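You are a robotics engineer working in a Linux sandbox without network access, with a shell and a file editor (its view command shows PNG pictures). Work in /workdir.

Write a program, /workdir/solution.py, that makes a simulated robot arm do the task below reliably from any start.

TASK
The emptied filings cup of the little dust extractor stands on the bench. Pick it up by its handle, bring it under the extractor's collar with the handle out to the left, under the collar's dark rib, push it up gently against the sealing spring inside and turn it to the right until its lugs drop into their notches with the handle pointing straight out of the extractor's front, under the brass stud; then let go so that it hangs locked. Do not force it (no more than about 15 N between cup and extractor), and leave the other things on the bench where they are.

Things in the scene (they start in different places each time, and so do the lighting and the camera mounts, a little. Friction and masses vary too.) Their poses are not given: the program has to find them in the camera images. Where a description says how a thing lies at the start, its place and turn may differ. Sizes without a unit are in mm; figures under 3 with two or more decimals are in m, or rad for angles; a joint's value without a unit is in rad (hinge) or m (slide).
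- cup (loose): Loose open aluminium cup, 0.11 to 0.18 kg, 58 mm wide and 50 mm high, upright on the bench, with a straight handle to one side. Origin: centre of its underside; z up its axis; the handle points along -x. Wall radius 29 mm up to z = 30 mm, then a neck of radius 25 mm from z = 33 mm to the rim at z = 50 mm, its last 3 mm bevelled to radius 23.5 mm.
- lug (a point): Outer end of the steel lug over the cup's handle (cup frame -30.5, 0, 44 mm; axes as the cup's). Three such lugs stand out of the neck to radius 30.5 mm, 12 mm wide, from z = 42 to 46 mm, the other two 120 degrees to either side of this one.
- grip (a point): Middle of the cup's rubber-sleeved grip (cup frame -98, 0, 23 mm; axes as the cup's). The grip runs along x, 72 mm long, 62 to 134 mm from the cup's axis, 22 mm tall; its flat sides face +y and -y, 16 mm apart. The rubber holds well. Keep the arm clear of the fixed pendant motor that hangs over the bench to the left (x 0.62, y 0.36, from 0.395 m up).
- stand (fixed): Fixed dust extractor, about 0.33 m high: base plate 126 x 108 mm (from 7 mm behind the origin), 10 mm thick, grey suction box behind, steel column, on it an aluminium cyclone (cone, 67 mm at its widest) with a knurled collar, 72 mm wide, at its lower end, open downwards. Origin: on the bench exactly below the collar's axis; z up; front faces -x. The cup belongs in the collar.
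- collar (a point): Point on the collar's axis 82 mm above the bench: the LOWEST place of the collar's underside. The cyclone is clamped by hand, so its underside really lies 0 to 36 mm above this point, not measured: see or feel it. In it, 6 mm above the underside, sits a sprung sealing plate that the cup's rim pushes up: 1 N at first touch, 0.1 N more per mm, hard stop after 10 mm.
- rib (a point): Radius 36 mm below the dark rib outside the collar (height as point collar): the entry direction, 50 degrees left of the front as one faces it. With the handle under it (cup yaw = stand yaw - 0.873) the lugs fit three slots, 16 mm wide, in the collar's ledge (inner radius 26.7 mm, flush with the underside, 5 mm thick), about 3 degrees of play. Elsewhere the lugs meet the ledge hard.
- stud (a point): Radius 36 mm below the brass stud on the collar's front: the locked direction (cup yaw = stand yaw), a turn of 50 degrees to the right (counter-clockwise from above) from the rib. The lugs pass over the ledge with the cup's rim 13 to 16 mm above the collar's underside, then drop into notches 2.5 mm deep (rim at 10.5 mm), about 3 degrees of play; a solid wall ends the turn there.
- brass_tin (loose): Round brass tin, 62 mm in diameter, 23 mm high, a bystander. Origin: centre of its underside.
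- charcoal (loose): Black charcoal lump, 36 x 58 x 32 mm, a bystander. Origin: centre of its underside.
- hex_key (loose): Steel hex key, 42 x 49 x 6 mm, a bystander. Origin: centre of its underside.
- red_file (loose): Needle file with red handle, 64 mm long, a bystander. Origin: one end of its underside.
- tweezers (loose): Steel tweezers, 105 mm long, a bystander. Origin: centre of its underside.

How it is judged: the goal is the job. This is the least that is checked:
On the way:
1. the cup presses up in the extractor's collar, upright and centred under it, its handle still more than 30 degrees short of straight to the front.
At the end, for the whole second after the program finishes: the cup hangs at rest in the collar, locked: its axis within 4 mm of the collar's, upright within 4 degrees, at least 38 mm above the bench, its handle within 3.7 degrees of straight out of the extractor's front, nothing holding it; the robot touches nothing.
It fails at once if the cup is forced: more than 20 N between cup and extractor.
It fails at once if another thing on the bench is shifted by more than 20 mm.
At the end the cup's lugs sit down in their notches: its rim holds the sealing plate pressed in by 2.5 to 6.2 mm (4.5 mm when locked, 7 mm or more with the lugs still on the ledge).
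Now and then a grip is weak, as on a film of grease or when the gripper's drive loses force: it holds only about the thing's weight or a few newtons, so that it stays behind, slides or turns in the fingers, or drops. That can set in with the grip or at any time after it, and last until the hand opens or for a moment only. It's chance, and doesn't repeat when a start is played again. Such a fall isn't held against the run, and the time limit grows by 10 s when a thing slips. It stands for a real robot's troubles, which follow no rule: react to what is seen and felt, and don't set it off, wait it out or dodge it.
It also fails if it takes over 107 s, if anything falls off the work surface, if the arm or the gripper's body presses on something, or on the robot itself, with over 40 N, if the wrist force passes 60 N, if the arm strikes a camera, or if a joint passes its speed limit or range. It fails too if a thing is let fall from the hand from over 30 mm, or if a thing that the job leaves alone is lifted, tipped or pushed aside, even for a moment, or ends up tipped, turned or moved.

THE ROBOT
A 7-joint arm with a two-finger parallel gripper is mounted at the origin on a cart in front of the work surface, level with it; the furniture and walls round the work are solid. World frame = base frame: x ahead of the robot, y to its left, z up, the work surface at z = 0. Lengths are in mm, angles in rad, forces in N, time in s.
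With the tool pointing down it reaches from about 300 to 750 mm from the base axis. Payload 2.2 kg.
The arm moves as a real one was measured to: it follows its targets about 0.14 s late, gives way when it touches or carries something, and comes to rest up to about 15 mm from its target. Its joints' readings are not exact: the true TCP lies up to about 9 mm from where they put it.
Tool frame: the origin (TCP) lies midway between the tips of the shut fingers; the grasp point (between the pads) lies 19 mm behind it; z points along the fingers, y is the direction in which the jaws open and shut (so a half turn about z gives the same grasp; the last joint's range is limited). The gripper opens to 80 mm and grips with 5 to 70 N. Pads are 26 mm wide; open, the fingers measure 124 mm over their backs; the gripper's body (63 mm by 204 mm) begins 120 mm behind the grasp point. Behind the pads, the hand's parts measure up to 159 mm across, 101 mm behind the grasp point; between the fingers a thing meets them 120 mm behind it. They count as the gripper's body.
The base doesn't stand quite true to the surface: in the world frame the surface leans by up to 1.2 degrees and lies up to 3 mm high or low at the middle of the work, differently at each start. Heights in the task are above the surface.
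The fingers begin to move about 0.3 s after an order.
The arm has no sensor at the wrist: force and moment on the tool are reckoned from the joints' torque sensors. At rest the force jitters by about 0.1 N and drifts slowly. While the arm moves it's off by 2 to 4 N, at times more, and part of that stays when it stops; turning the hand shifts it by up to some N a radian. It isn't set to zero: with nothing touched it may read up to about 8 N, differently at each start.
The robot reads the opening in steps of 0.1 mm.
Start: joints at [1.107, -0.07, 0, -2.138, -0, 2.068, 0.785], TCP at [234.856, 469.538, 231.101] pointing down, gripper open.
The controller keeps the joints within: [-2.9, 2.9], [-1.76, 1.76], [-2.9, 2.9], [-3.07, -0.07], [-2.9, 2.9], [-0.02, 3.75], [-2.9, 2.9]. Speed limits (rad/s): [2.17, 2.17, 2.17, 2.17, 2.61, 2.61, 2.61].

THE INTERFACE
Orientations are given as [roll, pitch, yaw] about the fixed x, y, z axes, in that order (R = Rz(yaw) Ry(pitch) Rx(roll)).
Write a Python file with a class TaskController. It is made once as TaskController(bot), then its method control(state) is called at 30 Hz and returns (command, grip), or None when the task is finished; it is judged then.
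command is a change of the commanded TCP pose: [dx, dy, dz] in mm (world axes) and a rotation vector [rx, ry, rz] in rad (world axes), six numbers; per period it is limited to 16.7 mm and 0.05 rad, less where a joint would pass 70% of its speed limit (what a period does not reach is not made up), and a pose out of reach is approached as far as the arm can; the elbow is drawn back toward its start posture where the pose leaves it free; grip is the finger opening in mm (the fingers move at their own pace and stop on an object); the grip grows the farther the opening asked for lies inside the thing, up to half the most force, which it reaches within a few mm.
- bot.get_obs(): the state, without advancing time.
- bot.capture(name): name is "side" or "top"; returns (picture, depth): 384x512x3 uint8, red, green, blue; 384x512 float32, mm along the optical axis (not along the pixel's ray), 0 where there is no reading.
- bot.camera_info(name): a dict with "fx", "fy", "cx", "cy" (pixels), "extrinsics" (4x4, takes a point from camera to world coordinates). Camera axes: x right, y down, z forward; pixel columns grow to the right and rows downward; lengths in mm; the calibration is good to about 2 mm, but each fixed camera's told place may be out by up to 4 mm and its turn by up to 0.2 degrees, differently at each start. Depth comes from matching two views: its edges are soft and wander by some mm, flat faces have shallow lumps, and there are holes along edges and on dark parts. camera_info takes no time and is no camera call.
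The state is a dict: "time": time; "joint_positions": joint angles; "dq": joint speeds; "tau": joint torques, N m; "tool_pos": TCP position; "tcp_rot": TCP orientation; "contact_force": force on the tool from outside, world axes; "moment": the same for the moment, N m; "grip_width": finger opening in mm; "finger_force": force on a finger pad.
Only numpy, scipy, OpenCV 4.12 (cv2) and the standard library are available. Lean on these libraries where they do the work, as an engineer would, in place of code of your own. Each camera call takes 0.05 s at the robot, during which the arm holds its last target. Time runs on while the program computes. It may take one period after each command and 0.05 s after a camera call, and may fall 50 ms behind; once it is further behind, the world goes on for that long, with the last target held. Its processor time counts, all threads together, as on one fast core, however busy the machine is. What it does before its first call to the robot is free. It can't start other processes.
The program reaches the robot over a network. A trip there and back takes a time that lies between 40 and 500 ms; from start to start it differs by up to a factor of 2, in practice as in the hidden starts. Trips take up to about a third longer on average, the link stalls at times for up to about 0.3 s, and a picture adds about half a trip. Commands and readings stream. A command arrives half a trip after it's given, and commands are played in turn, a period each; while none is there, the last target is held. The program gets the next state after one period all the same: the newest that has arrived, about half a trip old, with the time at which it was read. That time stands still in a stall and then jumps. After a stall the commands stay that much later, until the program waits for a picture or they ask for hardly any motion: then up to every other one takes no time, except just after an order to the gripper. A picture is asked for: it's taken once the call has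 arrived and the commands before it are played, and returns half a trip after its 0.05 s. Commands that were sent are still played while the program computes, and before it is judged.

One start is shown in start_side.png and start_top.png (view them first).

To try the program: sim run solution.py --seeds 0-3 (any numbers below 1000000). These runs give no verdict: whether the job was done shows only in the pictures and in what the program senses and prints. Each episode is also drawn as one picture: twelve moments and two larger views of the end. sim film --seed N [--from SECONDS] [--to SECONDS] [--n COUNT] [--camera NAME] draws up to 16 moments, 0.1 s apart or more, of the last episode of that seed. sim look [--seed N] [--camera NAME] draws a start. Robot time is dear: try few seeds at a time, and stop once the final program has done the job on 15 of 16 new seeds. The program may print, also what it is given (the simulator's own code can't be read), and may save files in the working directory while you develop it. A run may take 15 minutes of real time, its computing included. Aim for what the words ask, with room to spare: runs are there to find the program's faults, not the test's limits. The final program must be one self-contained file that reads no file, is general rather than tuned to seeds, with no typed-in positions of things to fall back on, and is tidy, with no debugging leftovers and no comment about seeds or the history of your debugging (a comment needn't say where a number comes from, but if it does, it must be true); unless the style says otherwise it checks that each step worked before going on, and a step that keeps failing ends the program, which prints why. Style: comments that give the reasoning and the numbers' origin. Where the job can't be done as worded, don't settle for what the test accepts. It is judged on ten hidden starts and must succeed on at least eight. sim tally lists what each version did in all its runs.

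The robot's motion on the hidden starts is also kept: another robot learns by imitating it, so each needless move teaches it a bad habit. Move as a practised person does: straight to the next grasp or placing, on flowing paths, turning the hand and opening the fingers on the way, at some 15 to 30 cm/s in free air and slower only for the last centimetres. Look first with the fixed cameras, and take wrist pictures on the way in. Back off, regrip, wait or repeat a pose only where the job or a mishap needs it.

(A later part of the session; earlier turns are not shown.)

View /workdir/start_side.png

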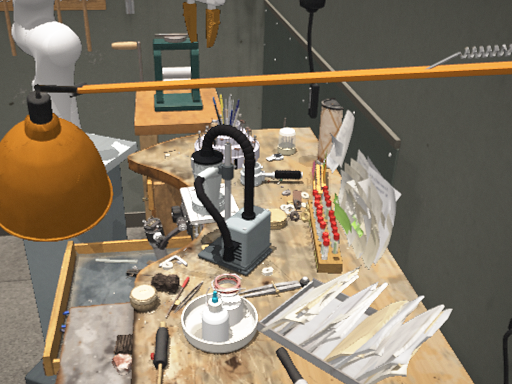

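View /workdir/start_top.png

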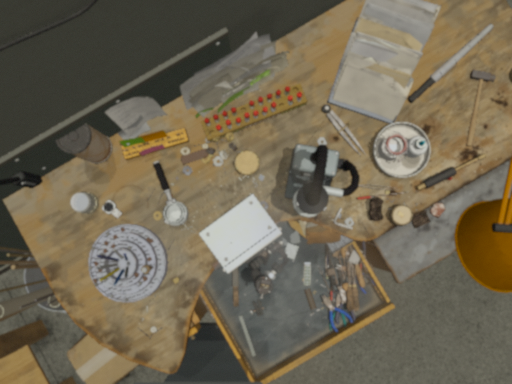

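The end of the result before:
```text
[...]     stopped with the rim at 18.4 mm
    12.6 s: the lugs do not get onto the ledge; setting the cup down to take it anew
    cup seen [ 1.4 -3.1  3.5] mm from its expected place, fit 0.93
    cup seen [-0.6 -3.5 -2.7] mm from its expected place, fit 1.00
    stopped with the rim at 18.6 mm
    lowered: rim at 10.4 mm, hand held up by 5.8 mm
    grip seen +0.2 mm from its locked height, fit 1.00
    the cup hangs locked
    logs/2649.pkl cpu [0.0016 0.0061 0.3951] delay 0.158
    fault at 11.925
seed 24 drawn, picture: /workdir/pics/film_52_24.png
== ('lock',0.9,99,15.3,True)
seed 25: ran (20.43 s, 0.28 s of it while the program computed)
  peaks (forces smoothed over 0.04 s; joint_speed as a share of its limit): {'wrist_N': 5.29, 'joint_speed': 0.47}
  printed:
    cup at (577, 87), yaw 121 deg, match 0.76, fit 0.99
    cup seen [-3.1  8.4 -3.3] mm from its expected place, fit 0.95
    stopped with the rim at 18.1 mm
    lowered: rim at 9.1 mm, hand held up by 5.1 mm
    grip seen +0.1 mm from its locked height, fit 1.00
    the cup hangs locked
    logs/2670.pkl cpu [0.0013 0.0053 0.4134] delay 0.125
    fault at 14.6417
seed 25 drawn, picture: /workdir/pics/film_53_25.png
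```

```bash
cd /workdir; cat part1.py
```

```bash
cd /workdir; cat part2.py; cat dev.py fault.py
```

View /workdir/pics/film_51_23.png

```text
"""Lock the filings cup into the dust extractor's bayonet collar.

The cameras find the extractor and the cup by fitting wire models to picture edges. The cup is
taken from above and shown to the top camera beside the collar, which cancels the errors of arm
and camera. The rest goes by feel: the arm is soft, so its lag behind a model of the free arm
measures contact far better than the force reading does. Units: mm, rad, s, N.
"""
from collections import deque
from itertools import chain, product

import cv2
import numpy as np
from scipy import fft, ndimage
from scipy.optimize import least_squares
from scipy.spatial.transform import Rotation

cv2.setNumThreads(1)

DT = 1 / 30
UP = np.array([0.0, 0.0, 1.0])
DEG = np.pi / 180

# From the task.
COLLAR_LOWEST = 82.0
CUP_HEIGHT = 50.0
LOCK_TURN = 0.873
RIM_AT_STOP = 16.0        # rim above the collar's underside, sealing plate at its hard stop
RIM_LOCKED = 10.5

LEVER = 88.0              # cup axis to TCP: short, yet the pads stay on the rubber despite 10 mm of error
TIP_HEIGHT = 9.0          # finger tips above the cup's underside: the pads cover the grip (12 to 34 mm)
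OPENING = 50.0            # 17 mm to spare on each side of the grip
CARRY_HEIGHT = 40.0       # clears the 23 mm tin, and a cup that slips has not far to fall
# The pads twist elastically, by some 20 degrees per N m as measured against the hard stop. Tipping
# the cup's far side up beforehand leaves it level under its weight and the sealing spring.
PRE_TILT = 4 * DEG
SAG = 2.8                 # of the cup's body under its weight alone
VIEW_POINT = np.array([470.0, 220.0, 245.0])   # a hand here hides nothing of the work from the top camera
SPEED = 260.0
TURN_SPEED = 1.15         # with the base's own turning, this keeps joint 7 under 70% of its limit
FIRM = 32.0               # a sound grip reads 35 N; the cup was seen to turn in the fingers at 20 N


# ---------------------------------------------------------------- geometry

def turn(rotvec):
    return cv2.Rodrigues(np.asarray(rotvec, float))[0]


def rz(angle):
    return turn([0.0, 0.0, angle])


def rotvec(rot):
    return Rotation.from_matrix(rot).as_rotvec()


def unit(v):
    return v / np.linalg.norm(v, axis=-1, keepdims=True)


def wrap(angle):
    return (angle + np.pi) % (2 * np.pi) - np.pi


# ------------------------------------------------------------- wire models
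# A model is a table of edge samples: place (3), tangent (3), outward direction (3), tube
# radius (0 for a sharp edge), polarity, and whether the sample rides on the clamped cyclone.

DARK, BRIGHT, EITHER, BLUER = 1, -1, 0, 2


def edge(place, tangent, outward, polarity, rides=False, radius=0.0):
    n = len(place)
    return np.c_[place, np.broadcast_to(tangent, (n, 3)), np.broadcast_to(outward, (n, 3)),
                 np.tile([radius, polarity, rides], (n, 1))]


def line(a, b, n, outward, polarity):
    return edge(np.linspace(a, b, n), unit(np.subtract(b, a)), outward, polarity)


def ring(radius, z, first, last, n, polarity, rides=False, x=0.0):
    a = np.radians(np.linspace(first, last, n))
    out = np.c_[np.cos(a), np.sin(a), 0 * a]
    return edge(radius * out + [x, 0, z], np.cross(UP, out), out, polarity, rides)


def tube(axis, radius, polarity, rides=False):
    """Both outlines of a round tube."""
    tangent = unit(np.gradient(axis, axis=0, edge_order=2))
    return np.vstack([edge(axis, s * tangent, 0.0, polarity, rides, radius) for s in (1, -1)])


def hose_bow(first, last, n):
    a = np.radians(np.linspace(first, last, n))
    return tube(np.c_[50.75 * (1 - np.cos(a)), 0 * a, 220.8 + 49.3 * np.sin(a)], 10.6, DARK, True)


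# Collar and base plate are from the task; lid, hose, pipe and suction box were measured in
# pictures from the two cameras. Each camera gets the edges that face it.
STAND_EDGES = {
    "top": np.vstack([
        ring(33.5, 202.7, 75, 100, 5, DARK, True),                     # lid, between its clips
        ring(33.5, 202.7, 135, 215, 15, DARK, True),
        ring(33.5, 202.7, 255, 285, 6, DARK, True),
        ring(36, 90, 105, 205, 24, EITHER, True),                      # collar
        hose_bow(65, 150, 16),
        tube(np.linspace((24, -35, 184.3), (24, -55, 184.3), 6), 7.8, BRIGHT, True),
        line((12, 54.3, 5), (62, 54.3, 5), 12, (0, 1, 0), DARK),       # base plate
        line((75, 50, 105.4), (112, 50, 105.4), 9, (0, 1, 0), BRIGHT),  # box top
        *[line((x, 20 * s, 105.4), (x, 43 * s, 105.4), 6, (o, 0, 0), BRIGHT)
          for x, o in ((68, -1), (125, 1)) for s in (1, -1)]]),
    "side": np.vstack([
        ring(32.8, 196.7, 240, 360, 16, DARK, True),                   # lid
        ring(32.8, 202.7, 170, 215, 6, DARK, True),
        ring(36, COLLAR_LOWEST, 235, 375, 20, EITHER, True),           # collar's underside
        hose_bow(15, 170, 20),
        tube(np.linspace((101.5, 0, 130), (101.5, 0, 205), 12), 9.7, DARK),
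        ring(14, 106.8, 250, 380, 8, DARK, x=101.5),                   # hose foot
        line((126, 50.5, 25), (126, 50.5, 100), 10, (0, 1, 0), EITHER),  # box
        line((105, 50.5, 104.2), (122, 50.5, 104.2), 4, (0, 1, 0), EITHER),
        line((133, -48, 0), (133, 48, 0), 14, (1, 0, 0), DARK),        # base plate
        line((12, -54, 0), (128, -54, 0), 14, (0, -1, 0), DARK),
        line((7, -48, 10), (7, 20, 10), 8, (-1, 0, 0), DARK)])}

GRIP_EDGES = np.vstack([
    *[line((-68, 8 * s, 26), (-128, 8 * s, 26), 16, (0, s, 0), DARK) for s in (1, -1)],
    line((-62, -3, 30), (-62, 3, 30), 4, (1, 0, 0), DARK),
    line((-131.5, -3, 30), (-131.5, 3, 30), 4, (-1, 0, 0), DARK)])


def cup_outline(towards_camera):
    """The wall's outline between the lugs: its foot on the camera's side, else its shoulder."""
    rows = np.vstack([ring(30, 30, a, b, n, BLUER)
                      for a, b, n in ((-42, 42, 16), (78, 150, 14), (210, 282, 14))])
    rows[rows[:, 6:9] @ towards_camera > 0, 2] = 2.0
    return rows


# ------------------------------------------------------------------ vision

def blueness(colour):
    """Tells bare metal from wood, in light and in shadow."""
    return np.log((colour[..., 2].clip(0) + 5) / (colour[..., 0].clip(0) + 5))


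class View:
    """One picture with its camera."""

    def __init__(self, bot, name):
        picture, self.depth = bot.capture(name)
        info = bot.camera_info(name)
        self.name = name
        self.focal = np.array([info["fx"], info["fy"]])
        self.centre = np.array([info["cx"], info["cy"]])
        pose = np.asarray(info["extrinsics"], float)
        self.rot, self.eye = pose[:3, :3], pose[:3, 3]
        self.white = 1.0
        self.image = cv2.GaussianBlur(picture.astype(np.float32), (0, 0), 0.5 if name == "top" else 0.8)

    def project(self, points):
        q = (points - self.eye) @ self.rot
        return q[..., :2] / q[..., 2:] * self.focal + self.centre

    def sample(self, pixels):
        return cv2.remap(self.image, pixels.astype(np.float32), None, cv2.INTER_CUBIC)

    def balance_on(self, centre, radius):
        """Take the metal on this circle as neutral; the lamps differ in colour, so use its warmer side."""
        circle = centre + radius * np.c_[along(np.arange(36) * 10 * DEG), np.zeros(36)]
        colour = self.sample(self.project(circle)[None])[0]
        self.white = np.exp(-np.percentile(blueness(colour), 40))

    def cloud(self):
        v, u = np.nonzero(self.depth)
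        rays = np.c_[(np.c_[u, v] - self.centre) / self.focal, np.ones(len(u))]
        return (rays * self.depth[v, u, None]) @ self.rot.T + self.eye

    def outline(self, model, rot, origin, rise=0.0):
        """Pixels of a posed model's samples, and their outward normals in the picture."""
        place = (model[:, :3] + rise * model[:, 11:] * UP) @ rot.T + origin
        tangent = model[:, 3:6] @ rot.T
        side = unit(np.cross(tangent, place - self.eye))
        side[np.sum(side * (model[:, 6:9] @ rot.T), axis=1) < 0] *= -1
        place = place + side * model[:, 9:10]
        pixels = self.project(place)
        return pixels, unit(self.project(place + side) - pixels)

    def contrast(self, model, pixels, normals, steps):
        """Brightness step per pixel across the samples, at quarter-pixel offsets `steps`."""
        steps = np.r_[steps[0] - 0.5, steps[0] - 0.25, steps, steps[-1] + 0.25, steps[-1] + 0.5]
        profile = self.sample(pixels[:, None] + steps[:, None] * normals[:, None])
        step = profile[:, 4:] - profile[:, :-4]
        polarity = model[:, 10:11]
        # Red in excess of the metal's own tint is linear in the share of wood in a pixel, so blur
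        # does not shift that edge.
        hue = 2 * (self.white * profile[..., 2] - profile[..., 0]).clip(None, 0)
        return np.select([polarity == EITHER, polarity == BLUER],
                         [np.sqrt(np.mean(step ** 2, axis=2)), hue[:, :-4] - hue[:, 4:]],
                         polarity * step.mean(axis=2))

    def find_edges(self, model, pixels, normals, reach):
        """The strongest near edge for each sample, and a weight that is 0 at noise level."""
        steps = np.arange(-reach - 0.5, reach + 0.51, 0.25)
        g = self.contrast(model, pixels, normals, steps)
        peak = (g[:, 1:-1] >= g[:, :-2]) & (g[:, 1:-1] > g[:, 2:])
        score = peak * g[:, 1:-1] * np.exp(-0.5 * (steps[1:-1] / reach) ** 2)
        k, i = score.argmax(axis=1) + 1, np.arange(len(g))
        a, b, c = g[i, k - 1], g[i, k], g[i, k + 1]
        offset = steps[k] + np.clip(0.125 * (a - c) / np.minimum(a - 2 * b + c, -1e-6), -0.2, 0.2)
        return pixels + offset[:, None] * normals, np.clip((b - 3) / 10, 0, 1) * (score.max(axis=1) > 0)


def fit_edges(parts, start, prior, spread, reaches):
    """Fit pose parameters to picture edges, searching ever closer (`reaches`, in pixels).

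    parts: (view, model, parameters -> arguments of View.outline). Returns the parameters and
    the share of samples that end within a pixel of a clear edge.
    """
    p = np.array(start, float)
    for reach in reaches:
        found = []
        for view, model, pose in parts:
            pixels, normals = view.outline(model, *pose(p))
            found.append((*view.find_edges(model, pixels, normals, reach), normals))

        def misfit(p):
            return np.concatenate([np.sum((at - view.outline(model, *pose(p))[0]) * normals, axis=1)
                                   for (view, model, pose), (at, _, normals) in zip(parts, found)])

        # Cauchy weights keep shadows and hidden stretches from pulling the fit.
        clear = np.concatenate([f[1] for f in found])
        weight = clear / np.hypot(1, misfit(p) / (reach / 3))
        p = least_squares(lambda p: np.r_[weight * misfit(p), 0.5 * (p - prior) / spread],
                          p, x_scale=spread, max_nfev=2).x
    return p, np.mean((np.abs(misfit(p)) < 1) & (clear > 0.3))


class Bench:
    """The work surface and plan-view maps of it, as the top camera sees them."""

    CELL = 4.0
    X, Y = np.meshgrid(np.arange(280, 840, CELL), np.arange(-480, 480, CELL), indexing="ij")

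    def __init__(self, view):
        self.view = view
        points = view.cloud()
        cells = np.round((points[:, :2] - [self.X[0, 0], self.Y[0, 0]]) / self.CELL).astype(int)
        inside = np.all((cells >= 0) & (cells < self.X.shape), axis=1)
        points, cells = points[inside], cells[inside]
        low = points[np.abs(points[:, 2]) < 25][::3]
        basis, flat = np.c_[low[:, :2], np.ones(len(low))], np.abs(low[:, 2]) < 12
        for band in (8, 6, 5, 4, 4, 4, 4, 4):
            self.plane = np.linalg.lstsq(basis[flat], low[flat, 2], rcond=None)[0]
            flat = np.abs(basis @ self.plane - low[:, 2]) < band
        self.tilt = np.array([self.plane[1], -self.plane[0], 0.0])
        self.rot = turn(self.tilt)
        self.points = np.c_[points[:, :2], points[:, 2] - self.z(points[:, 0], points[:, 1])]
        self.heights = np.full(self.X.shape, -1000.0)
        np.maximum.at(self.heights, tuple(cells.T), self.points[:, 2])

        # Colours at the height of the cup's grip, relative to the wood.
        colour = view.sample(view.project(self.at(self.X, self.Y, 28.0)))
        grey, hue, wood = colour.mean(axis=2), blueness(colour), self.between(-4, 4)
        self.grey, self.hue = grey / np.median(grey[wood]), hue - np.median(hue[wood])

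    def z(self, x, y):
        return self.plane[0] * x + self.plane[1] * y + self.plane[2]

    def at(self, x, y, height=0.0):
        return np.stack([x, y, self.z(x, y)], axis=-1) + np.multiply.outer(height, self.rot[:, 2])

    def between(self, low, high):
        return (self.heights > low) & (self.heights < high)

    @classmethod
    def read(cls, layer, xy):
        index = (np.moveaxis(xy, -1, 0).T - [cls.X[0, 0], cls.Y[0, 0]]).T / cls.CELL
        return ndimage.map_coordinates(layer, index, order=1, mode="nearest")


class Template:
    """A plan-view pattern in several layers, prepared at many turns for a search of the bench."""

    HALF = 24
    SIZE = (180, 288)

    def __init__(self, pattern, middle, degrees):
        self.middle, self.yaws, spectra = middle, np.radians(degrees), []
        u, v = np.mgrid[-self.HALF:self.HALF + 1, -self.HALF:self.HALF + 1] * Bench.CELL
        for c, s in zip(np.cos(self.yaws), np.sin(self.yaws)):
            kernel = np.float32(pattern(c * u + s * v + middle, c * v - s * u))
            spectra.append(fft.rfft2(kernel[:, ::-1, ::-1] / kernel.clip(0).sum(), self.SIZE))
        self.spectra = spectra

    def match(self, layers):
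        """The best (x, y, yaw) and its score, which is 1 for a perfect match."""
        seen = fft.rfft2(np.float32(layers), self.SIZE)
        rows, columns = Bench.X.shape
        scores = np.array([fft.irfft2((seen * k).sum(axis=0), self.SIZE)[self.HALF:, self.HALF:][:rows, :columns]
                           for k in self.spectra])
        k, i, j = np.unravel_index(scores.argmax(), scores.shape)
        yaw = self.yaws[k]
        return (Bench.X[i, j] - self.middle * np.cos(yaw), Bench.Y[i, j] - self.middle * np.sin(yaw),
                yaw, scores[k, i, j])


def stand_pattern(x, y):
    """Layers: as high as lid and hose; as high as the suction box."""
    tall = (np.hypot(x, y) < 33) | ((x > 0) & (x < 110) & (np.abs(y) < 11))
    box = (x > 68) & (x < 126) & (np.abs(y) < 50) & ~tall
    free = (np.hypot(x - 50, y) < 96) & (y > -40) & ~box & (np.hypot(x, y) > 42) & (np.abs(y) > 16)
    return tall - 0.5 * (box | free), box - 0.5 * free


def cup_pattern(x, y):
    """Layers: dark; bluer than the wood; raised."""
    r = np.hypot(x, y)
    grip = (np.abs(x + 98) < 36) & (np.abs(y) < 8)
    beside = (np.abs(x + 98) < 40) & (np.abs(np.abs(y) - 18) < 6)
    metal = (r < 29) | ((x < 0) & (x > -60) & (np.abs(y) < 5))
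    around = (np.abs(r - 40) < 6) & (np.abs(y) > 12 * (x < 0))
    return (2.0 * grip - beside - 0.5 * metal, 0.5 * (metal - 1.0 * around),
            grip + 1.0 * (np.abs(r - 24) < 7) - 0.5 * (around | beside))
< truncated lines 326-392 >
...yaws = stand.yaw + np.arange(-56, 7) * DEG
    scores = [view.contrast(GRIP_EDGES, *view.outline(GRIP_EDGES, *pose([a, 0, 0])), np.zeros(1)).clip(-20, 20).mean()
              for a in yaws]
    start = [yaws[np.argmax(scores)], 0, 0]
    p, quality = fit_edges([(view, GRIP_EDGES, pose)], start, start, np.array([0.1, 0.5, 0.5]), (2, 1.5))
    points = (bench.points - [*origin[:2], 0]) @ rz(p[0])
    grip = points[(np.abs(points[:, 0] + 98) < 30) & (np.abs(points[:, 1]) < 6), 2]
    # A hanging grip's top is at least 76 mm up, a standing one's at most 47; depth blurs both downward.
    high = len(grip) > 10 and np.percentile(grip, 90) > 50
    return p[0] if high and quality > 0.4 else None


def seen_locked(view, stand):
    """Whether the side picture shows the grip where it hangs when locked."""
    model = tube(np.linspace((-70, 0, 23), (-124, 0, 23), 12), 11.5, DARK)
    # Locked cups were measured 2 mm below the nominal place, give or take 1. One that is still on
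    # the ledge sits 2.5 mm higher and, being short of the front, appears as much higher again.
    origin = stand.origin + stand.side_shift + stand.rot[:, 2] * (stand.underside + RIM_LOCKED - CUP_HEIGHT - 2)
    p, quality = fit_edges([(view, model, lambda p: (stand.rot, origin + p[0] * UP))],
                           [0.0], [0.0], np.array([10.0]), (3, 2, 1.5))
    print(f"grip seen {p[0]:+.1f} mm from its locked height, fit {quality:.2f}")
    return quality > 0.4 and -5 < p[0] < 3.3


def measure_cup(view, rot, origin):
    """How far the cup's body lies from `origin` in the top picture (x, y, z), and the fit's quality."""
    model = cup_outline((view.eye - origin) * [1, 1, 0] @ rot)
    pixels, normals = view.outline(model, rot, origin)
    shifts = np.array(list(product(range(-22, 23, 2), range(-26, 27, 2), [0])), float)
    moved = pixels + (view.project(origin + shifts) - view.project(origin))[:, None]
    view.balance_on(origin + 30 * UP, 10)
    view.white *= 1.2                                  # a third of the way to the wood's tint
    n = len(shifts)
    scores = view.contrast(np.tile(model, (n, 1)), moved.reshape(-1, 2), np.tile(normals, (n, 1)), np.zeros(1))
    p = shifts[scores.clip(-15, 15).reshape(n, -1).sum(axis=1).argmax(), :2]
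    for reach in (2, 1.5):
        view.balance_on(origin + [*p, 30], 26)
        p, quality = fit_edges([(view, model, lambda p: (rot, origin + [*p, 0]))], p, p, np.full(2, 10.0), (reach, 1.5))
    points = (view.cloud() - origin - [*p, 0]) @ rot
    body = points[(np.hypot(points[:, 0], points[:, 1]) < 27) & (points[:, 2] < 100), 2]
    if len(body) < 50:
        return np.zeros(3), 0.0
    # Depth blurs the thin wall: on a standing cup the upper quartile was measured at 24 mm.
    return np.r_[p, np.percentile(body, 75) - 24], quality


# ---------------------------------------------------------------- planning
# A pose is (x, y, height above the bench, yaw) of the cup's frame; an empty hand moves as if
# it held a cup.

def along(yaw):
    return np.stack([np.cos(yaw), np.sin(yaw)], axis=-1)


def smoothstep(s):
    s = np.clip(s, 0, 1)
    return s * s * (3 - 2 * s)


def tcp_xy(poses):
    return poses[..., :2] - LEVER * along(poses[..., 3])


def pose_for_tcp(xyz, yaw):
    return np.concatenate([xyz[..., :2] + LEVER * along(yaw), xyz[..., 2:], np.asarray(yaw)[..., None]], axis=-1)


def timed(poses, speeds, blend):
    """One pose per period along a polyline; a moving average of `blend` seconds rounds it off."""
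    poses = np.asarray(poses, float)
    step = np.diff(poses, axis=0)
    hand = np.linalg.norm(np.c_[np.diff(tcp_xy(poses), axis=0), step[:, 2]], axis=1)
    length = np.maximum(hand, np.linalg.norm(step[:, :3], axis=1))
    times = np.r_[0, np.cumsum(np.maximum(length / speeds, np.abs(step[:, 3]) / TURN_SPEED) + 1e-6)]
    window = np.hanning(int(blend / DT) + 2)[1:-1]
    ticks = np.arange(-len(window), times[-1] / DT + len(window)) * DT
    return np.stack([np.convolve(np.interp(ticks, times, c), window / window.sum(), "valid")
                     for c in poses.T], axis=1)[1:]


class Room:
    """Distances to the things on the bench, the cup left out."""

    def __init__(self, bench, cup):
        x, y = np.moveaxis((np.dstack([bench.X, bench.Y]) - cup[:2]) @ rz(cup[2])[:2, :2], -1, 0)
        own = (np.hypot(x, y) < 48) | ((x < 0) & (x > -152) & (np.abs(y) < 26))
        self.heights = np.where(own, 0.0, ndimage.median_filter(bench.heights, 5))
        self.wood = 1.0 * (own | (bench.hue < 0.15))

        def distance(mask):
            return bench.CELL * ndimage.distance_transform_edt(~ndimage.binary_opening(mask, iterations=2))

        self.to_tall = distance(self.heights > 28)
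        self.to_towering = distance(self.heights > 90)
        # Low things that are not bare metal may be loose, as the brass tin is: even a cup that
        # sags in the fingers must not brush them.
        self.to_loose = distance((self.heights > 11) & (self.heights < 45) & (self.wood > 0))
        self.to_any = distance(np.abs(self.heights) > 8)

    def crowding(self, poses):
        """By how much cup, fingers, handle or the gripper's long body come too close to something."""
        cup, hand, yaw = poses[:, :2], tcp_xy(poses), poses[:, 3]
        wing = 70 * along(yaw + np.pi / 2)
        needs = ((self.to_tall, cup, 42), (self.to_loose, cup, 45), (self.to_tall, hand, 45),
                 (self.to_tall, cup - 134 * along(yaw), 20),
                 (self.to_towering, hand + wing, 45), (self.to_towering, hand - wing, 45))
        return np.max([radius - Bench.read(layer, xy) for layer, xy, radius in needs], axis=0).clip(0)

    def floor(self, pose):
        """Height of what lies under a cup and the fingers beside its grip, such as a base plate."""
        around = 16 * along(np.arange(8) * np.pi / 4)
        heights = Bench.read(self.heights, np.vstack([pose[:2] + around, tcp_xy(pose) + around]))
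        heights = heights[(heights > 7) & (heights < 30)]
        return np.median(heights) if len(heights) > 2 else 0.0

    def look_spot(self, stand):
        """Beside the collar, left of the column, where most of the cup's outline has wood behind it."""
        local = np.array([(x, y, 0.0) for x, y in product(range(-40, 26, 5), range(70, 131, 5))
                          if np.hypot(x, y) > 85])
        spots = (stand.origin + local @ stand.rot.T)[:, :2]
        wood = Bench.read(self.wood, spots[:, None] + 35 * along(np.arange(24) * np.pi / 12)).mean(axis=1)
        near_loose = (45 - Bench.read(self.to_loose, spots)).clip(0)
        return spots[np.argmin(np.linalg.norm(local, axis=1) - 100 * wood + 5 * near_loose)]

    def free_spot(self, pose):
        """The nearest place where the cup can stand, at this yaw, with room for the open fingers."""
        spots = np.c_[Bench.X.ravel(), Bench.Y.ravel()]
        room = np.min([Bench.read(self.to_any, spots - back * along(pose[3])) - needed
                       for back, needed in ((0, 42), (LEVER, 45), (134, 18))], axis=0)
        return spots[np.argmin(np.linalg.norm(spots - pose[:2], axis=1) - 20 * room.clip(None, 0))]

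    def swing(self, start, end):
        """The best of some level paths that turn the cup on the way, and its cost."""
        s = np.linspace(0, 1, 41)
        best = None
        for pivot, bow, share in product((0, 45, LEVER), (0, -30, 30, -60), (1.0, 0.8, 0.6)):
            yaw = start[3] + (end[3] - start[3]) * np.minimum(s / share, 1)
            a, b = start[:2] - pivot * along(start[3]), end[:2] - pivot * along(end[3])
            across = unit(b - a + 1e-6)[::-1] * [-1, 1]
            xy = a + np.outer(s, b - a) + np.outer(bow * np.sin(np.pi * s), across) + pivot * along(yaw)
            poses = np.c_[xy, start[2] + (end[2] - start[2]) * smoothstep(s), yaw]
            travel = np.maximum(*[np.linalg.norm(np.diff(p, axis=0), axis=1) for p in (xy, tcp_xy(poses))])
            seconds = np.maximum(travel / SPEED, np.abs(np.diff(yaw)) / TURN_SPEED).sum()
            crowding = self.crowding(poses)
            cost = seconds + travel.sum() / 500 + 0.1 * crowding.max() + 0.3 * crowding.mean()
            if best is None or cost < best[1]:
                best = poses, cost
        return best


# --------------------------------------------------------------------- arm

def kinematics(q):
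    """TCP position, tool rotation and Jacobian (m, rad) of the arm, which has a Panda's links."""
    frame, axes, origins = np.eye(4), [], []
    for (a, d, twist), c, s in zip(Arm.LINKS, np.cos(q), np.sin(q)):
        k = 1 - abs(twist)
        frame = frame @ np.array([[c, -s, 0, a], [s * k, c * k, -twist, -d * twist],
                                  [s * twist, c * twist, k, d * k], [0, 0, 0, 1]])
        axes.append(frame[:3, 2])
        origins.append(frame[:3, 3])
    pos = frame[:3, 3] + 312.3 * frame[:3, 2]
    jacobian = np.vstack([np.cross(axes, (pos - origins) / 1000).T, np.transpose(axes)])
    return pos, frame[:3, :3] @ Arm.TOOL_TURN, jacobian


def difference(a, b):
    return np.r_[a[0] - b[0], rotvec(a[1] @ b[1].T)]


class Arm:
    """Steers the soft arm through its friction and the link's delay (a Smith predictor).

    A model of the free arm runs without delay and is held tightly to the wanted pose; the real arm
    gets the same commands. What the real one does differently is learnt as an offset in free air
    and is read as `yielded` in contact, about 0.6 N per mm.
    """

    LINKS = ((0, 333, 0), (0, 0, -1), (0, 316, 1), (82.5, 0, 1), (-82.5, 384, -1), (0, 0, 1), (88, 0, 1))
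    TOOL_TURN = rz(-np.pi / 4)
    SPEED_LIMITS = np.array([2.17] * 4 + [2.61] * 3)
    TO_SI = np.array([1e-3] * 3 + [1.0] * 3)
    # Fitted to recorded free motions, in SI units: per joint, then at the flange.
    STIFFNESS = np.diag([38, 25.5, 51, 25, 34, 25, 10]), np.diag([245.0] * 3 + [11.5] * 3)
    DAMPING = np.diag([4.5, 6.7, 5.6, 5.6, 3.4, 2.2, 1.1]), np.diag([25.0] * 3 + [2.2] * 3)
    INERTIA = np.diag([0.67, 0.67, 0.54, 0.54, 0.2, 0.2, 0.13]), np.diag([3.4] * 3 + [0.0] * 3)
    FRICTION = np.array([0.8, 0.82, 0.46, 0.82, 0.71, 0.4, 0.32])
    BIAS = np.array([0.05, 0.42, 0.07, 0, -0.04, 0.09, 0.02])
    ELBOW_RETURN = 0.027
    GAINS = 4.0, 28.0, 0.17                            # P, I, D: as stiff as the model allows without chatter
    WEIGHT = -1.45 * UP                                # a cup of middling mass

    def __init__(self, state):
        self.q, self.goal, self.dq = np.array(state["joint_positions"]), np.array(state["joint_positions"]), np.zeros(7)
        *self.model, self.jacobian = kinematics(self.q)
        self.target, self.wanted, self.seen = self.model, self.model, self.model
        self.integral, self.error, self.offset, self.yielded = np.zeros((4, 6))
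        self.learning = np.ones(6)
        self.load_at = None                            # centre of the carried weight, tool frame, m
        self.clock, self.delays, self.astray = state["time"], [0.25], 0.0
        self.history = deque([(self.clock, self.model)], maxlen=45)

    def advance(self):
        """One period of the model under the present target."""
        *pose, jacobian = kinematics(self.goal)
        inverse = np.linalg.pinv(jacobian)
        elbow = -self.ELBOW_RETURN * self.goal[2] * (np.eye(7) - inverse @ jacobian)[2]
        self.goal = self.goal + inverse @ (difference(self.target, pose) * self.TO_SI) + elbow

        flange = self.jacobian.copy()
        flange[:3] += np.cross(flange[3:].T, -0.205 * self.model[1][:, 2]).T
        k, d, m = (joint + flange.T @ tool @ flange for joint, tool in (self.STIFFNESS, self.DAMPING, self.INERTIA))
        drive = k @ (self.goal - self.q) + m @ self.dq / DT + self.BIAS
        if self.load_at is not None:
            drive += self.jacobian.T @ np.r_[self.WEIGHT, np.cross(self.model[1] @ self.load_at, self.WEIGHT)]
        resist = m / DT + d + k * DT
        for _, j in product(range(8), range(7)):      # implicit step with Coulomb friction, by Gauss-Seidel
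            free = drive[j] - resist[j] @ self.dq + resist[j, j] * self.dq[j]
            self.dq[j] = (free - min(max(free, -self.FRICTION[j]), self.FRICTION[j])) / resist[j, j]
        self.q = self.q + self.dq * DT
        *self.model, self.jacobian = kinematics(self.q)
        self.clock += DT
        self.history.append((self.clock, self.model))

    def observe(self, state):
        while self.clock < state["time"] - DT:         # the target was held while a picture was taken
            self.advance()
        self.clock = max(self.clock, state["time"])
        self.seen = np.array(state["tool_pos"]), Rotation.from_euler("xyz", state["tcp_rot"]).as_matrix()
        times = np.array([t for t, _ in self.history])
        places = np.array([pose[0] for _, pose in self.history])
        speeds = np.linalg.norm(np.diff(places, axis=0, prepend=places[:1]), axis=1) / DT

        # In fast motion the nearest model pose tells the delay; stalls only ever lengthen it.
        gaps = np.linalg.norm(places + self.offset[:3] - self.seen[0], axis=1)
        self.astray = gaps.min()
        if speeds[gaps.argmin()] > 120:
            self.delays.append(state["time"] - times[gaps.argmin()])
        self.delay = np.percentile(self.delays, 30)
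        index = np.interp(state["time"] - self.delay, times, np.arange(len(times)))
        i = int(index)
        before, after = self.history[i][1], self.history[min(i + 1, len(times) - 1)][1]
        self.yielded = difference(self.seen, before) - (index - i) * difference(after, before) - self.offset
        # A doubt about the delay spoils the comparison in proportion to the speed.
        speed = speeds[max(i - 6, 0):i + 2].max() + 150 * np.abs(state["dq"]).max()
        self.offset = self.offset + self.learning * self.yielded * 3 * DT / (1 + (speed / 30) ** 2)

    def steer(self, pos, rot):
        """The command for this period."""
        velocity = difference((pos, rot), self.wanted) / DT
        error = difference(self.wanted, self.model) - self.offset
        limit = np.array([25.0] * 3 + [0.06] * 3)
        self.integral = np.clip(self.integral + self.GAINS[1] * error * DT, -limit, limit)
        lead = (0.14 * velocity + self.GAINS[0] * error + self.GAINS[2] * (error - self.error) / DT
                + self.integral - self.offset)
        self.wanted, self.error = (pos, rot), error
        command = difference((pos + lead[:3], turn(lead[3:]) @ rot), self.target)
        command[:3] /= max(1, np.linalg.norm(command[:3]) / 15)
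        command[3:] /= max(1, np.linalg.norm(command[3:]) / 0.049)
        # What the controller clips is lost, so stay inside its limits and keep the target known.
        rates = np.linalg.pinv(self.jacobian) @ (command * self.TO_SI) / DT
        command /= max(1, np.abs(rates / self.SPEED_LIMITS).max() / 0.62)
        self.target = self.target[0] + command[:3], turn(command[3:]) @ self.target[1]
        self.advance()
        return command
```

```text
# -------------------------------------------------------------------- task

class Slipped(Exception):
    """The cup is still in the fingers, but not as it was taken."""


class Dropped(Exception):
    """The cup has left the fingers."""


class GiveUp(Exception):
    """A step keeps failing, or going on would be unsafe."""


class TaskController:
    def __init__(self, bot):
        self.bot = bot
        self.arm = None
        self.grip, self.holding, self.firm = 80.0, False, False
        self.steps = self.job()

    def control(self, state):
        self.state = state
        if self.arm is None:
            self.arm = Arm(state)
        self.arm.observe(state)
        try:
            self.pose = np.array(next(self.steps), float)
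        except StopIteration:
            return None
        except GiveUp as reason:
            print(f"giving up: {reason}")
            return None
        return self.arm.steer(*self.hand_for(self.pose)), self.grip

    # Poses live in the top camera's frame; `shift` takes them to the arm's.

    def grasp(self):
        """The hand's place and rotation in the cup's frame."""
        tip = turn([0, -self.lean * PRE_TILT, 0])
        pos = 30 * UP + tip @ [-self.lever, 0, TIP_HEIGHT - 30] + self.lean * SAG * UP
        return pos, tip @ rz(self.flip) @ np.diag([1.0, -1.0, -1.0])

    def hand_for(self, pose):
        pos, rot = self.grasp()
        frame = self.bench.rot @ rz(pose[3])
        return self.bench.at(*pose[:3]) + self.shift + frame @ pos, frame @ rot

    def measured(self):
        """The cup's pose by the arm's last reading."""
        pos, rot = self.grasp()
        frame = self.arm.seen[1] @ rot.T
        origin = self.arm.seen[0] - self.shift - frame @ (pos - 40 * UP) - 40 * self.bench.rot[:, 2]
        height = origin[2] - self.bench.z(*origin[:2])
        heading = self.bench.rot.T @ frame[:, 0]
        yaw = self.pose[3] + wrap(np.arctan2(heading[1], heading[0]) - self.pose[3])
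        return np.r_[(origin - height * self.bench.rot[:, 2])[:2], height, yaw]

    def restate(self):
        """After a change of shift or grasp, find the pose that leaves the hand where it is."""
        for _ in range(3):
            self.pose[:3] += self.arm.wanted[0] - self.hand_for(self.pose)[0]

    def in_collar(self, rim, yaw):
        return np.r_[self.stand.axis, self.stand.underside + rim - CUP_HEIGHT, yaw]

    def rim(self):
        return self.measured()[2] + CUP_HEIGHT - self.stand.underside

    def lag(self):
        """How far a contact holds the hand down."""
        return -self.arm.yielded[2]

    # Moves.

    def step(self, pose):
        yield pose
        if self.holding and self.state["grip_width"] < 8:
            raise Dropped("the fingers are empty")
        if self.firm and self.state["finger_force"] < FIRM:
            raise Slipped("the grip lost its force")
        if self.arm.astray > 24:                       # about 14 N
            self.pose = self.measured()
            self.arm.wanted = self.hand_for(self.pose)
            yield from [self.pose] * 20
            raise Slipped("the cup caught on something") if self.holding else GiveUp("the hand is blocked")

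    def move(self, poses, speeds=SPEED, blend=0.5, lean=None, until=lambda: False):
        """Flow through the poses; `lean` fades the pre-tilt in (1) or out (0). True if not stopped early."""
        path, first = timed([self.pose, *poses], speeds, blend), self.lean
        for i, pose in enumerate(path):
            if lean is not None:
                self.lean = first + (lean - first) * smoothstep((i + 1) / (0.8 * len(path)))
            yield from self.step(pose)
            if until():
                return False
        return True

    def wait(self, seconds, until=lambda: False):
        for _ in range(round(seconds / DT)):
            if until():
                return True
            yield from self.step(self.pose)
        return False

    def catch_up(self):
        """Wait until the readings show the effect of the last command."""
        then = self.arm.clock + self.arm.delay + 0.05
        yield from self.wait(1.5, lambda: self.state["time"] >= then)

    def come_to_rest(self):
        yield from self.wait(0.6, lambda: np.abs(self.arm.dq).max() < 0.015 and np.abs(self.arm.error[:3]).max() < 1.5)

    def look(self, name):
        view = View(self.bot, name)
        self.state = self.bot.get_obs()
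        self.arm.observe(self.state)
        return view

    # The job.

    def job(self):
        top, side = self.look("top"), self.look("side")
        self.bench = Bench(top)
        self.stand = Stand(self.bench, side)
        if self.stand.quality < 0.6:
            raise GiveUp("the extractor was not found")
        cup = find_cup(self.bench)
        if cup is None:
            raise GiveUp("the cup was not found")
        self.room = Room(self.bench, cup)
        self.spot = self.room.look_spot(self.stand)
        # The rim passes this far under the collar; less where the base plate leaves little room.
        self.gap = np.clip(self.stand.underside - 70, 12, 16)
        # First guess: halfway between the two cameras, less the arm's mean error as measured with the
        # cup in hand. The bench lies within 3 mm of z = 0, so most height beyond that is camera error.
        self.shift = np.r_[self.stand.side_shift[:2] / 2 + [2.5, -4.5],
                           -0.7 * self.bench.z(*(cup[:2] + self.stand.axis) / 2)]
        self.flip, self.lean, self.lever, self.pose = 0.0, 0.0, LEVER, np.zeros(4)
        # With the fingers' flex, a level cup reads 18 mm at the hard stop, give or take 1.2.
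        self.highest_stop = RIM_AT_STOP + 6
        self.pose = self.measured()

        attempt = chain(self.fetch(np.insert(cup, 2, 0.0)), self.mount())
        for _ in range(6):
            try:
                yield from attempt
                print("the cup hangs locked")
                return
            except Slipped as mishap:
                print(f"{self.state['time']:.1f} s: {mishap}; setting the cup down to take it anew")
                attempt = chain(self.regrip(), self.mount())
            except Dropped as mishap:
                print(f"{self.state['time']:.1f} s: {mishap}; looking for the cup")
                attempt = self.recover()
        raise GiveUp("too many mishaps")

    def mount(self):
        yield from self.carry()
        self.sight()
        yield from self.insert()
        yield from self.lock(self.entry_yaw + LOCK_TURN + 0.5 * (self.measured()[3] - self.entry_yaw))
        yield from self.release()

    def choose_grasp(self, cup):
        """Half turns of the hand and the cup's entry yaw that suit the last joint with least travel."""
        options = []
        for full_turns in range(-2, 3):
            entry = self.stand.yaw - LOCK_TURN + 2 * np.pi * full_turns
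            poses = np.array([cup, self.in_collar(0, entry), self.in_collar(0, entry + LOCK_TURN)])
            x, y = tcp_xy(poses).T
            # With the tool down, joint 7 = bearing of the hand + pi / 4 - tool yaw.
            flips = [f for f in np.pi * np.arange(-5, 6)
                     if np.abs(np.arctan2(y, x) + np.pi / 4 - poses[:, 3] - f).max() < 2.8]
            if flips:
                cost = self.room.swing(cup, np.r_[self.spot, CARRY_HEIGHT, entry])[1]
                options += [(cost + 0.4 * abs(cup[3] + f - self.pose[3] - self.flip), f, entry) for f in flips]
        if not options:
            raise GiveUp("no grasp lets the wrist turn far enough")
        return min(options)[1:]

    def fetch(self, cup):
        """Sweep down onto the grip, turning and narrowing the hand on the way, and close."""
        flip, self.entry_yaw = self.choose_grasp(cup)
        self.pose[3] += self.flip - flip
        self.flip = flip
        self.restate()
        start = np.r_[tcp_xy(self.pose), self.pose[2]]

        # Stay high over the bench's clutter, swing wide of the pendant motor, come down from above.
        above = np.r_[tcp_xy(cup), cup[2] + 45]
        via = start + 0.75 * (above - start)
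        corners = np.array([start, [via[0], min(via[1], 220), 245], [*above[:2], 245], above])
        s = np.linspace(0, 1, 41)[1:, None]
        curve = np.hstack([(1 - s) ** 3, 3 * s * (1 - s) ** 2, 3 * s * s * (1 - s), s ** 3]) @ corners
        done = np.cumsum(np.linalg.norm(np.diff(curve, axis=0, prepend=[start]), axis=1))
        yaw = self.pose[3] + (cup[3] - self.pose[3]) * np.minimum(done / max(done[-1] - 90, 1), 1)
        self.grip = OPENING
        self.arm.learning[:] = 1
        yield from self.move([*pose_for_tcp(curve, yaw), cup + [0, 0, 10, 0], cup], np.r_[np.full(40, SPEED), 140, 50])
        yield from self.close()

    def close(self):
        height = self.pose[2]
        for _ in range(3):
            self.grip = 0.0
            yield from self.wait(0.4)
            self.arm.learning[:] = 0
            if (yield from self.wait(1.5, lambda: self.state["finger_force"] > FIRM and self.state["grip_width"] < 18)):
                break
            print("the grip is not firm; closing again")
            yield from self.open()
        else:
            raise Dropped("the fingers do not get hold of the grip")
        self.holding = self.firm = True
        self.arm.load_at = rz(self.flip) @ [0.06, 0, 0]
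        # The cup rests on its support now, wherever the hand believes it is.
        self.shift += (self.measured()[2] - height) * UP
        self.restate()
        self.taken_at = np.r_[self.pose[:2], height, self.pose[3]]

    def let_go(self):
        self.grip, self.holding, self.firm, self.arm.load_at = OPENING, False, False, None
        self.lever = LEVER
        self.restate()

    def open(self):
        self.let_go()
        if not (yield from self.wait(3, lambda: self.state["grip_width"] > 28)):
            raise GiveUp("the fingers do not open")

    def carry(self):
        end = np.r_[self.spot, max(self.in_collar(-self.gap, 0)[2], 34), self.entry_yaw]
        poses = self.room.swing(np.r_[self.pose[:2], CARRY_HEIGHT, self.pose[3]], end)[0]
        poses[0, 2] = 25
        self.arm.learning[:] = 1
        yield from self.move(poses, np.r_[120, np.full(40, 220.0)], blend=0.6, lean=1)
        yield from self.come_to_rest()

    def see_cup(self):
        """Where the top camera sees the cup against where the hand's reading puts it, or None."""
        view = self.look("top")
        pose = self.measured()
        error, quality = measure_cup(view, self.bench.rot @ rz(pose[3]), self.bench.at(*pose[:3]))
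        print(f"cup seen {np.round(error, 1)} mm from its expected place, fit {quality:.2f}")
        # Depth is good to about 3 mm here; 11 mm low means the cup has turned in the fingers.
        return error if quality > 0.4 and error[2] > -11 else None

    def sight(self):
        error = self.see_cup()
        if error is None:
            raise Slipped("the cup does not hang level")
        # The same error of the arm made it take the grip too near or too far. The more the cup has
        # been turned since, the better the two can be told apart, which matters for the locking turn.
        then, now = along(self.taken_at[3]), along(self.pose[3])
        turned = 1 - then @ now
        nearer = (error[:2] @ then) * turned / (turned ** 2 + 0.35)
        self.lever -= nearer
        self.shift[:2] -= error[:2] + nearer * now
        self.restate()

    def insert(self):
        under = self.in_collar(-self.gap, self.entry_yaw)
        outward = np.r_[unit(self.pose[:2] - under[:2]), 0, 0]
        yield from self.move([under + 72 * outward, under + 6 * outward, under], np.array([90, 140, 35]), 0.4)
        searches = 0
        while not (yield from self.push()):
            if searches == 3:
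                raise Slipped("the lugs do not pass the slots")
            searches += 1
            yield from self.search()

    def push(self):
        """Rise until something firm stops the cup. True if that is the sealing plate's hard stop."""
        # About 3 mm of commands are on their way when the stop is felt, whatever the link's delay.
        top_speed, speed, passed = min(13, 3.2 / self.arm.delay), 0.0, 0.0
        while True:
            rim = self.rim()
            if rim > -8:                               # the collar may be touched from here on
                self.arm.learning[:] = 0
            # The spring gives 4 mm of lag at most; rubbing in the slots can add 2 mm.
            limit = 7.0 if 8 < rim < 14.5 else 5.2
            stopped = False
            if self.lag() > max(limit, passed + 0.6):
                yield from self.catch_up()             # a stall of the link mimics a stop, but only briefly
                rim, speed, passed = self.rim(), 0.0, self.lag()
                stopped = passed > limit + 0.8
            if rim > self.highest_stop:
                self.highest_stop += 1                 # in case the fault lies in the collar's measured height
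                raise Slipped("the hand rises beyond the hard stop")
            if stopped:
                print(f"stopped with the rim at {rim:.1f} mm")
                return rim > 12                        # the ledge stops it at 4 mm
            speed = min(speed + 1.5, top_speed)
            yield from self.step(self.pose + [0, 0, speed * DT, 0])

    def search(self):
        """Under light pressure, slide the cup in a widening circle and twist it slowly until it rises."""
        level, before = self.measured()[2], self.pose.copy()
        centre = np.r_[before[:2], level + 4.5, before[3]]
        for t in np.arange(1, 360) * DT:
            now = self.measured()
            if now[2] > level + 2.2:
                yield from self.move([np.r_[now[:2], self.pose[2], now[3]]], 30, 0.15)
                return
            # Friction takes some 3 mm off the radius. The twist stays under 4 deg/s, so that it stops
            # within the slots' play.
            circle = min(4.5 + 0.8 * t, 10) * along(2 * np.pi * t / 2.2)
            twist = min(1 + 0.5 * t, 4) * DEG * np.sin(2 * np.pi * t / 7)
            yield from self.step(before + smoothstep(t / 0.5) * (centre + [*circle, 0, twist] - before))
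        raise Slipped("the cup finds no way into the collar")

    def lock(self, yaw):
        """Turn along the hard stop, then let the lugs down into their notches."""
        width, level = self.state["grip_width"], self.measured()[2]
        place, first = np.r_[self.pose[:2], level + 5], self.pose[3]

        def trouble():
            # A lug that meets a wall prises the jaws apart before the force reading shows it. A weak
            # grip matters only until the lugs overlap the ledge; from there the collar holds the cup.
            now = self.measured()
            sinking = self.state["finger_force"] < FIRM or now[2] > level + 3.5
            return self.state["grip_width"] > width + 0.7 or (sinking and now[3] < self.entry_yaw + 9 * DEG)

        # The first degrees go slowly, as a lug that is too low meets its slot's wall there; so do the last.
        self.firm = False
        past_slot = min(first + 6 * DEG, yaw)
        yaws = first, past_slot, max(yaw - 4 * DEG, past_slot), yaw
        if not (yield from self.move([[*place, a] for a in yaws], np.array([20, 12, 65, 20]), 0.35, until=trouble)):
            reached = self.measured()[3]
            if reached < self.entry_yaw + 20 * DEG:
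                yield from self.move([[*place, self.entry_yaw]], 60, 0.15)
                raise Slipped("the lugs do not get onto the ledge")
            if self.state["finger_force"] < FIRM:      # the jaws have merely slackened
                yield from self.move([[*place, yaw]], 50, 0.3)
            else:
                yield from self.move([[*place, reached - 2 * DEG]], 60, 0.15)

        # 5 mm of preload, 5.5 mm down to the seat, and as much again to feel that the lugs carry the cup.
        yield from self.move([self.pose - [0, 0, 19, 0]], 30, 0.3, lean=0)
        yield from self.catch_up()
        print(f"lowered: rim at {self.rim():.1f} mm, hand held up by {-self.lag():.1f} mm")
        if -self.lag() < 1.5 and self.state["finger_force"] > FIRM:
            raise Slipped("the collar does not carry the cup")

    def release(self):
        yield from self.open()
        yield from self.move([self.pose + np.r_[-15 * along(self.pose[3]), 75, 0]], 180, 0.4)
        if not seen_locked(self.look("side"), self.stand):
            raise Dropped("the side camera does not show the handle under the stud")

    # After a mishap.

    def regrip(self):
        """Stand the cup on free bench, which levels it, and close on it afresh."""
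        self.firm = False
        under = np.linalg.norm(self.pose[:2] - self.stand.axis) < 80
        if under:
            low = self.in_collar(-self.gap, 0)[2]
            yield from self.move([[*self.pose[:2], low, self.pose[3]]], 40, 0.3)
            yield from self.move([[*self.spot, low, self.entry_yaw]], 120)
        here = self.pose.copy()
        place, path = np.r_[here[:2], 0.0, here[3]], []
        if under or self.taken_at[2] > 0 or np.linalg.norm(here[:2] - self.taken_at[:2]) > 20:
            place[:2] = self.room.free_spot(here)
        if np.linalg.norm(place[:2] - here[:2]) > 6:
            # A cup that hangs askew needs extra height, but a slack grip would only lose it by lifting.
            high = max(here[2] + 15 * (self.state["finger_force"] > FIRM), 25)
            path = list(self.room.swing(np.r_[here[:2], high, here[3]], place + [0, 0, high, 0])[0])
        self.arm.learning[:] = 0
        yield from self.move([*path, place], np.r_[np.full(len(path), 160.0), 50], lean=0)
        yield from self.open()
        yield from self.come_to_rest()
        # The arm may hide the cup; then the fingers will tell whether its grip is still between them.
        error = self.see_cup()
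        slid = 0.0 if error is None else error[:2] @ along(place[3])
        if abs(slid) > 5:
            yield from self.move([place + np.r_[slid * along(place[3]), 0, 0]], 60, 0.3)
        yield from self.close()

    def recover(self):
        """Take the hand out of the picture, find the cup and go on from where it is."""
        self.let_go()
        self.arm.learning[:] = 1
        # Straight up clears the handle and the cyclone; the gripper then passes over the clutter.
        away = np.r_[-20 * along(self.pose[3]), 0, 0]
        raised = np.r_[self.pose[:2], 225, self.pose[3]] + away
        yield from self.move([raised, pose_for_tcp(VIEW_POINT, self.pose[3])], blend=0.7, lean=0)
        bench = Bench(self.look("top"))
        yaw = hanging_yaw(bench, self.stand)
        if yaw is not None:
            print(f"the cup hangs {(self.stand.yaw - yaw) / DEG:.1f} deg short of the front")
            if abs(yaw - self.stand.yaw) < 3 * DEG:
                return
            yield from self.fetch(self.in_collar(RIM_AT_STOP - 3, yaw))
            yield from self.move([self.pose + [0, 0, 2, 0]], 5, 0.3, lean=1)
            yield from self.push()
            yield from self.lock(self.entry_yaw + LOCK_TURN)
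            yield from self.release()
            return
        cup = find_cup(bench)
        if cup is None:
            raise GiveUp("the cup is lost or does not stand upright")
        cup = np.insert(cup, 2, 0.0)
        cup[2] = self.room.floor(cup)
        yield from self.fetch(cup)
        if cup[2] > 0 or np.linalg.norm(cup[:2] - self.stand.axis) < 80:
            yield from self.regrip()
        yield from self.mount()

import sys as _sys, pickle as _pk, os as _os, traceback as _tb, time as _tm
_TC=TaskController
class TaskController(_TC):
    def __init__(s,bot):
        super().__init__(bot);s._log=[];s._pics=[];s._cpu=[]
    def step(s,pose):
        f=_sys._getframe(1)
        while f.f_code.co_name in('step','move','wait','catch_up','come_to_rest'):f=f.f_back
        s._tag=f.f_code.co_name
        yield from super().step(pose)
    def look(s,name):
        v=super().look(name);s._pics.append((name,dict(v.__dict__),s.state,s.measured() if hasattr(s,'pose') else None));return v
    def control(s,st):
        t=_tm.process_time()
        try: out=super().control(st)
        except Exception: print(_tb.format_exc());out=None
        s._cpu.append(_tm.process_time()-t)
        if out is None or st['time']>104:
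            _os.makedirs('logs',exist_ok=True);f='logs/%d.pkl'%_os.getpid()
            _pk.dump(dict(log=s._log,pics=s._pics,stand=getattr(s,'stand',s.arm).__dict__,plane=s.bench.plane),open(f,'wb'));print(f,'cpu',np.round(np.percentile(s._cpu,[50,99,100]),4),'delay',np.percentile(s.arm.delays,30).round(3));return None
        tag=s._tag
        a=s.arm;s._log.append(dict(st,tag=tag,cp=a.target[0],cR=a.target[1],pose=s.pose.copy(),meas=s.measured(),yl=a.yielded.copy(),off=a.offset.copy(),err=a.error.copy(),g=s.grip,astray=a.astray,clock=a.clock))
        return out
np.set_printoptions(suppress=True)
_T3=TaskController
class TaskController(_T3):
    _t0=None;_over=False
    def control(s,st):
        tag,after,dur,g,mask=FAULT
        if s._t0 is None and getattr(s,'_tag','')==tag:s._t0=st['time']+after
        on=s._t0 is not None and s._t0<=st['time']<s._t0+dur and not s._over
        if on and s.grip>0:s._over=True
        if mask and s._t0 is not None and s._t0<=st['time']<s._t0+dur+1.2 and not s._over and st['grip_width']>8:st=dict(st,finger_force=35.,grip_width=13.9)
        out=super().control(st)
        if out is None:print('fault at',s._t0)
        return out if out is None or not on or s._over else (out[0],g)
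```

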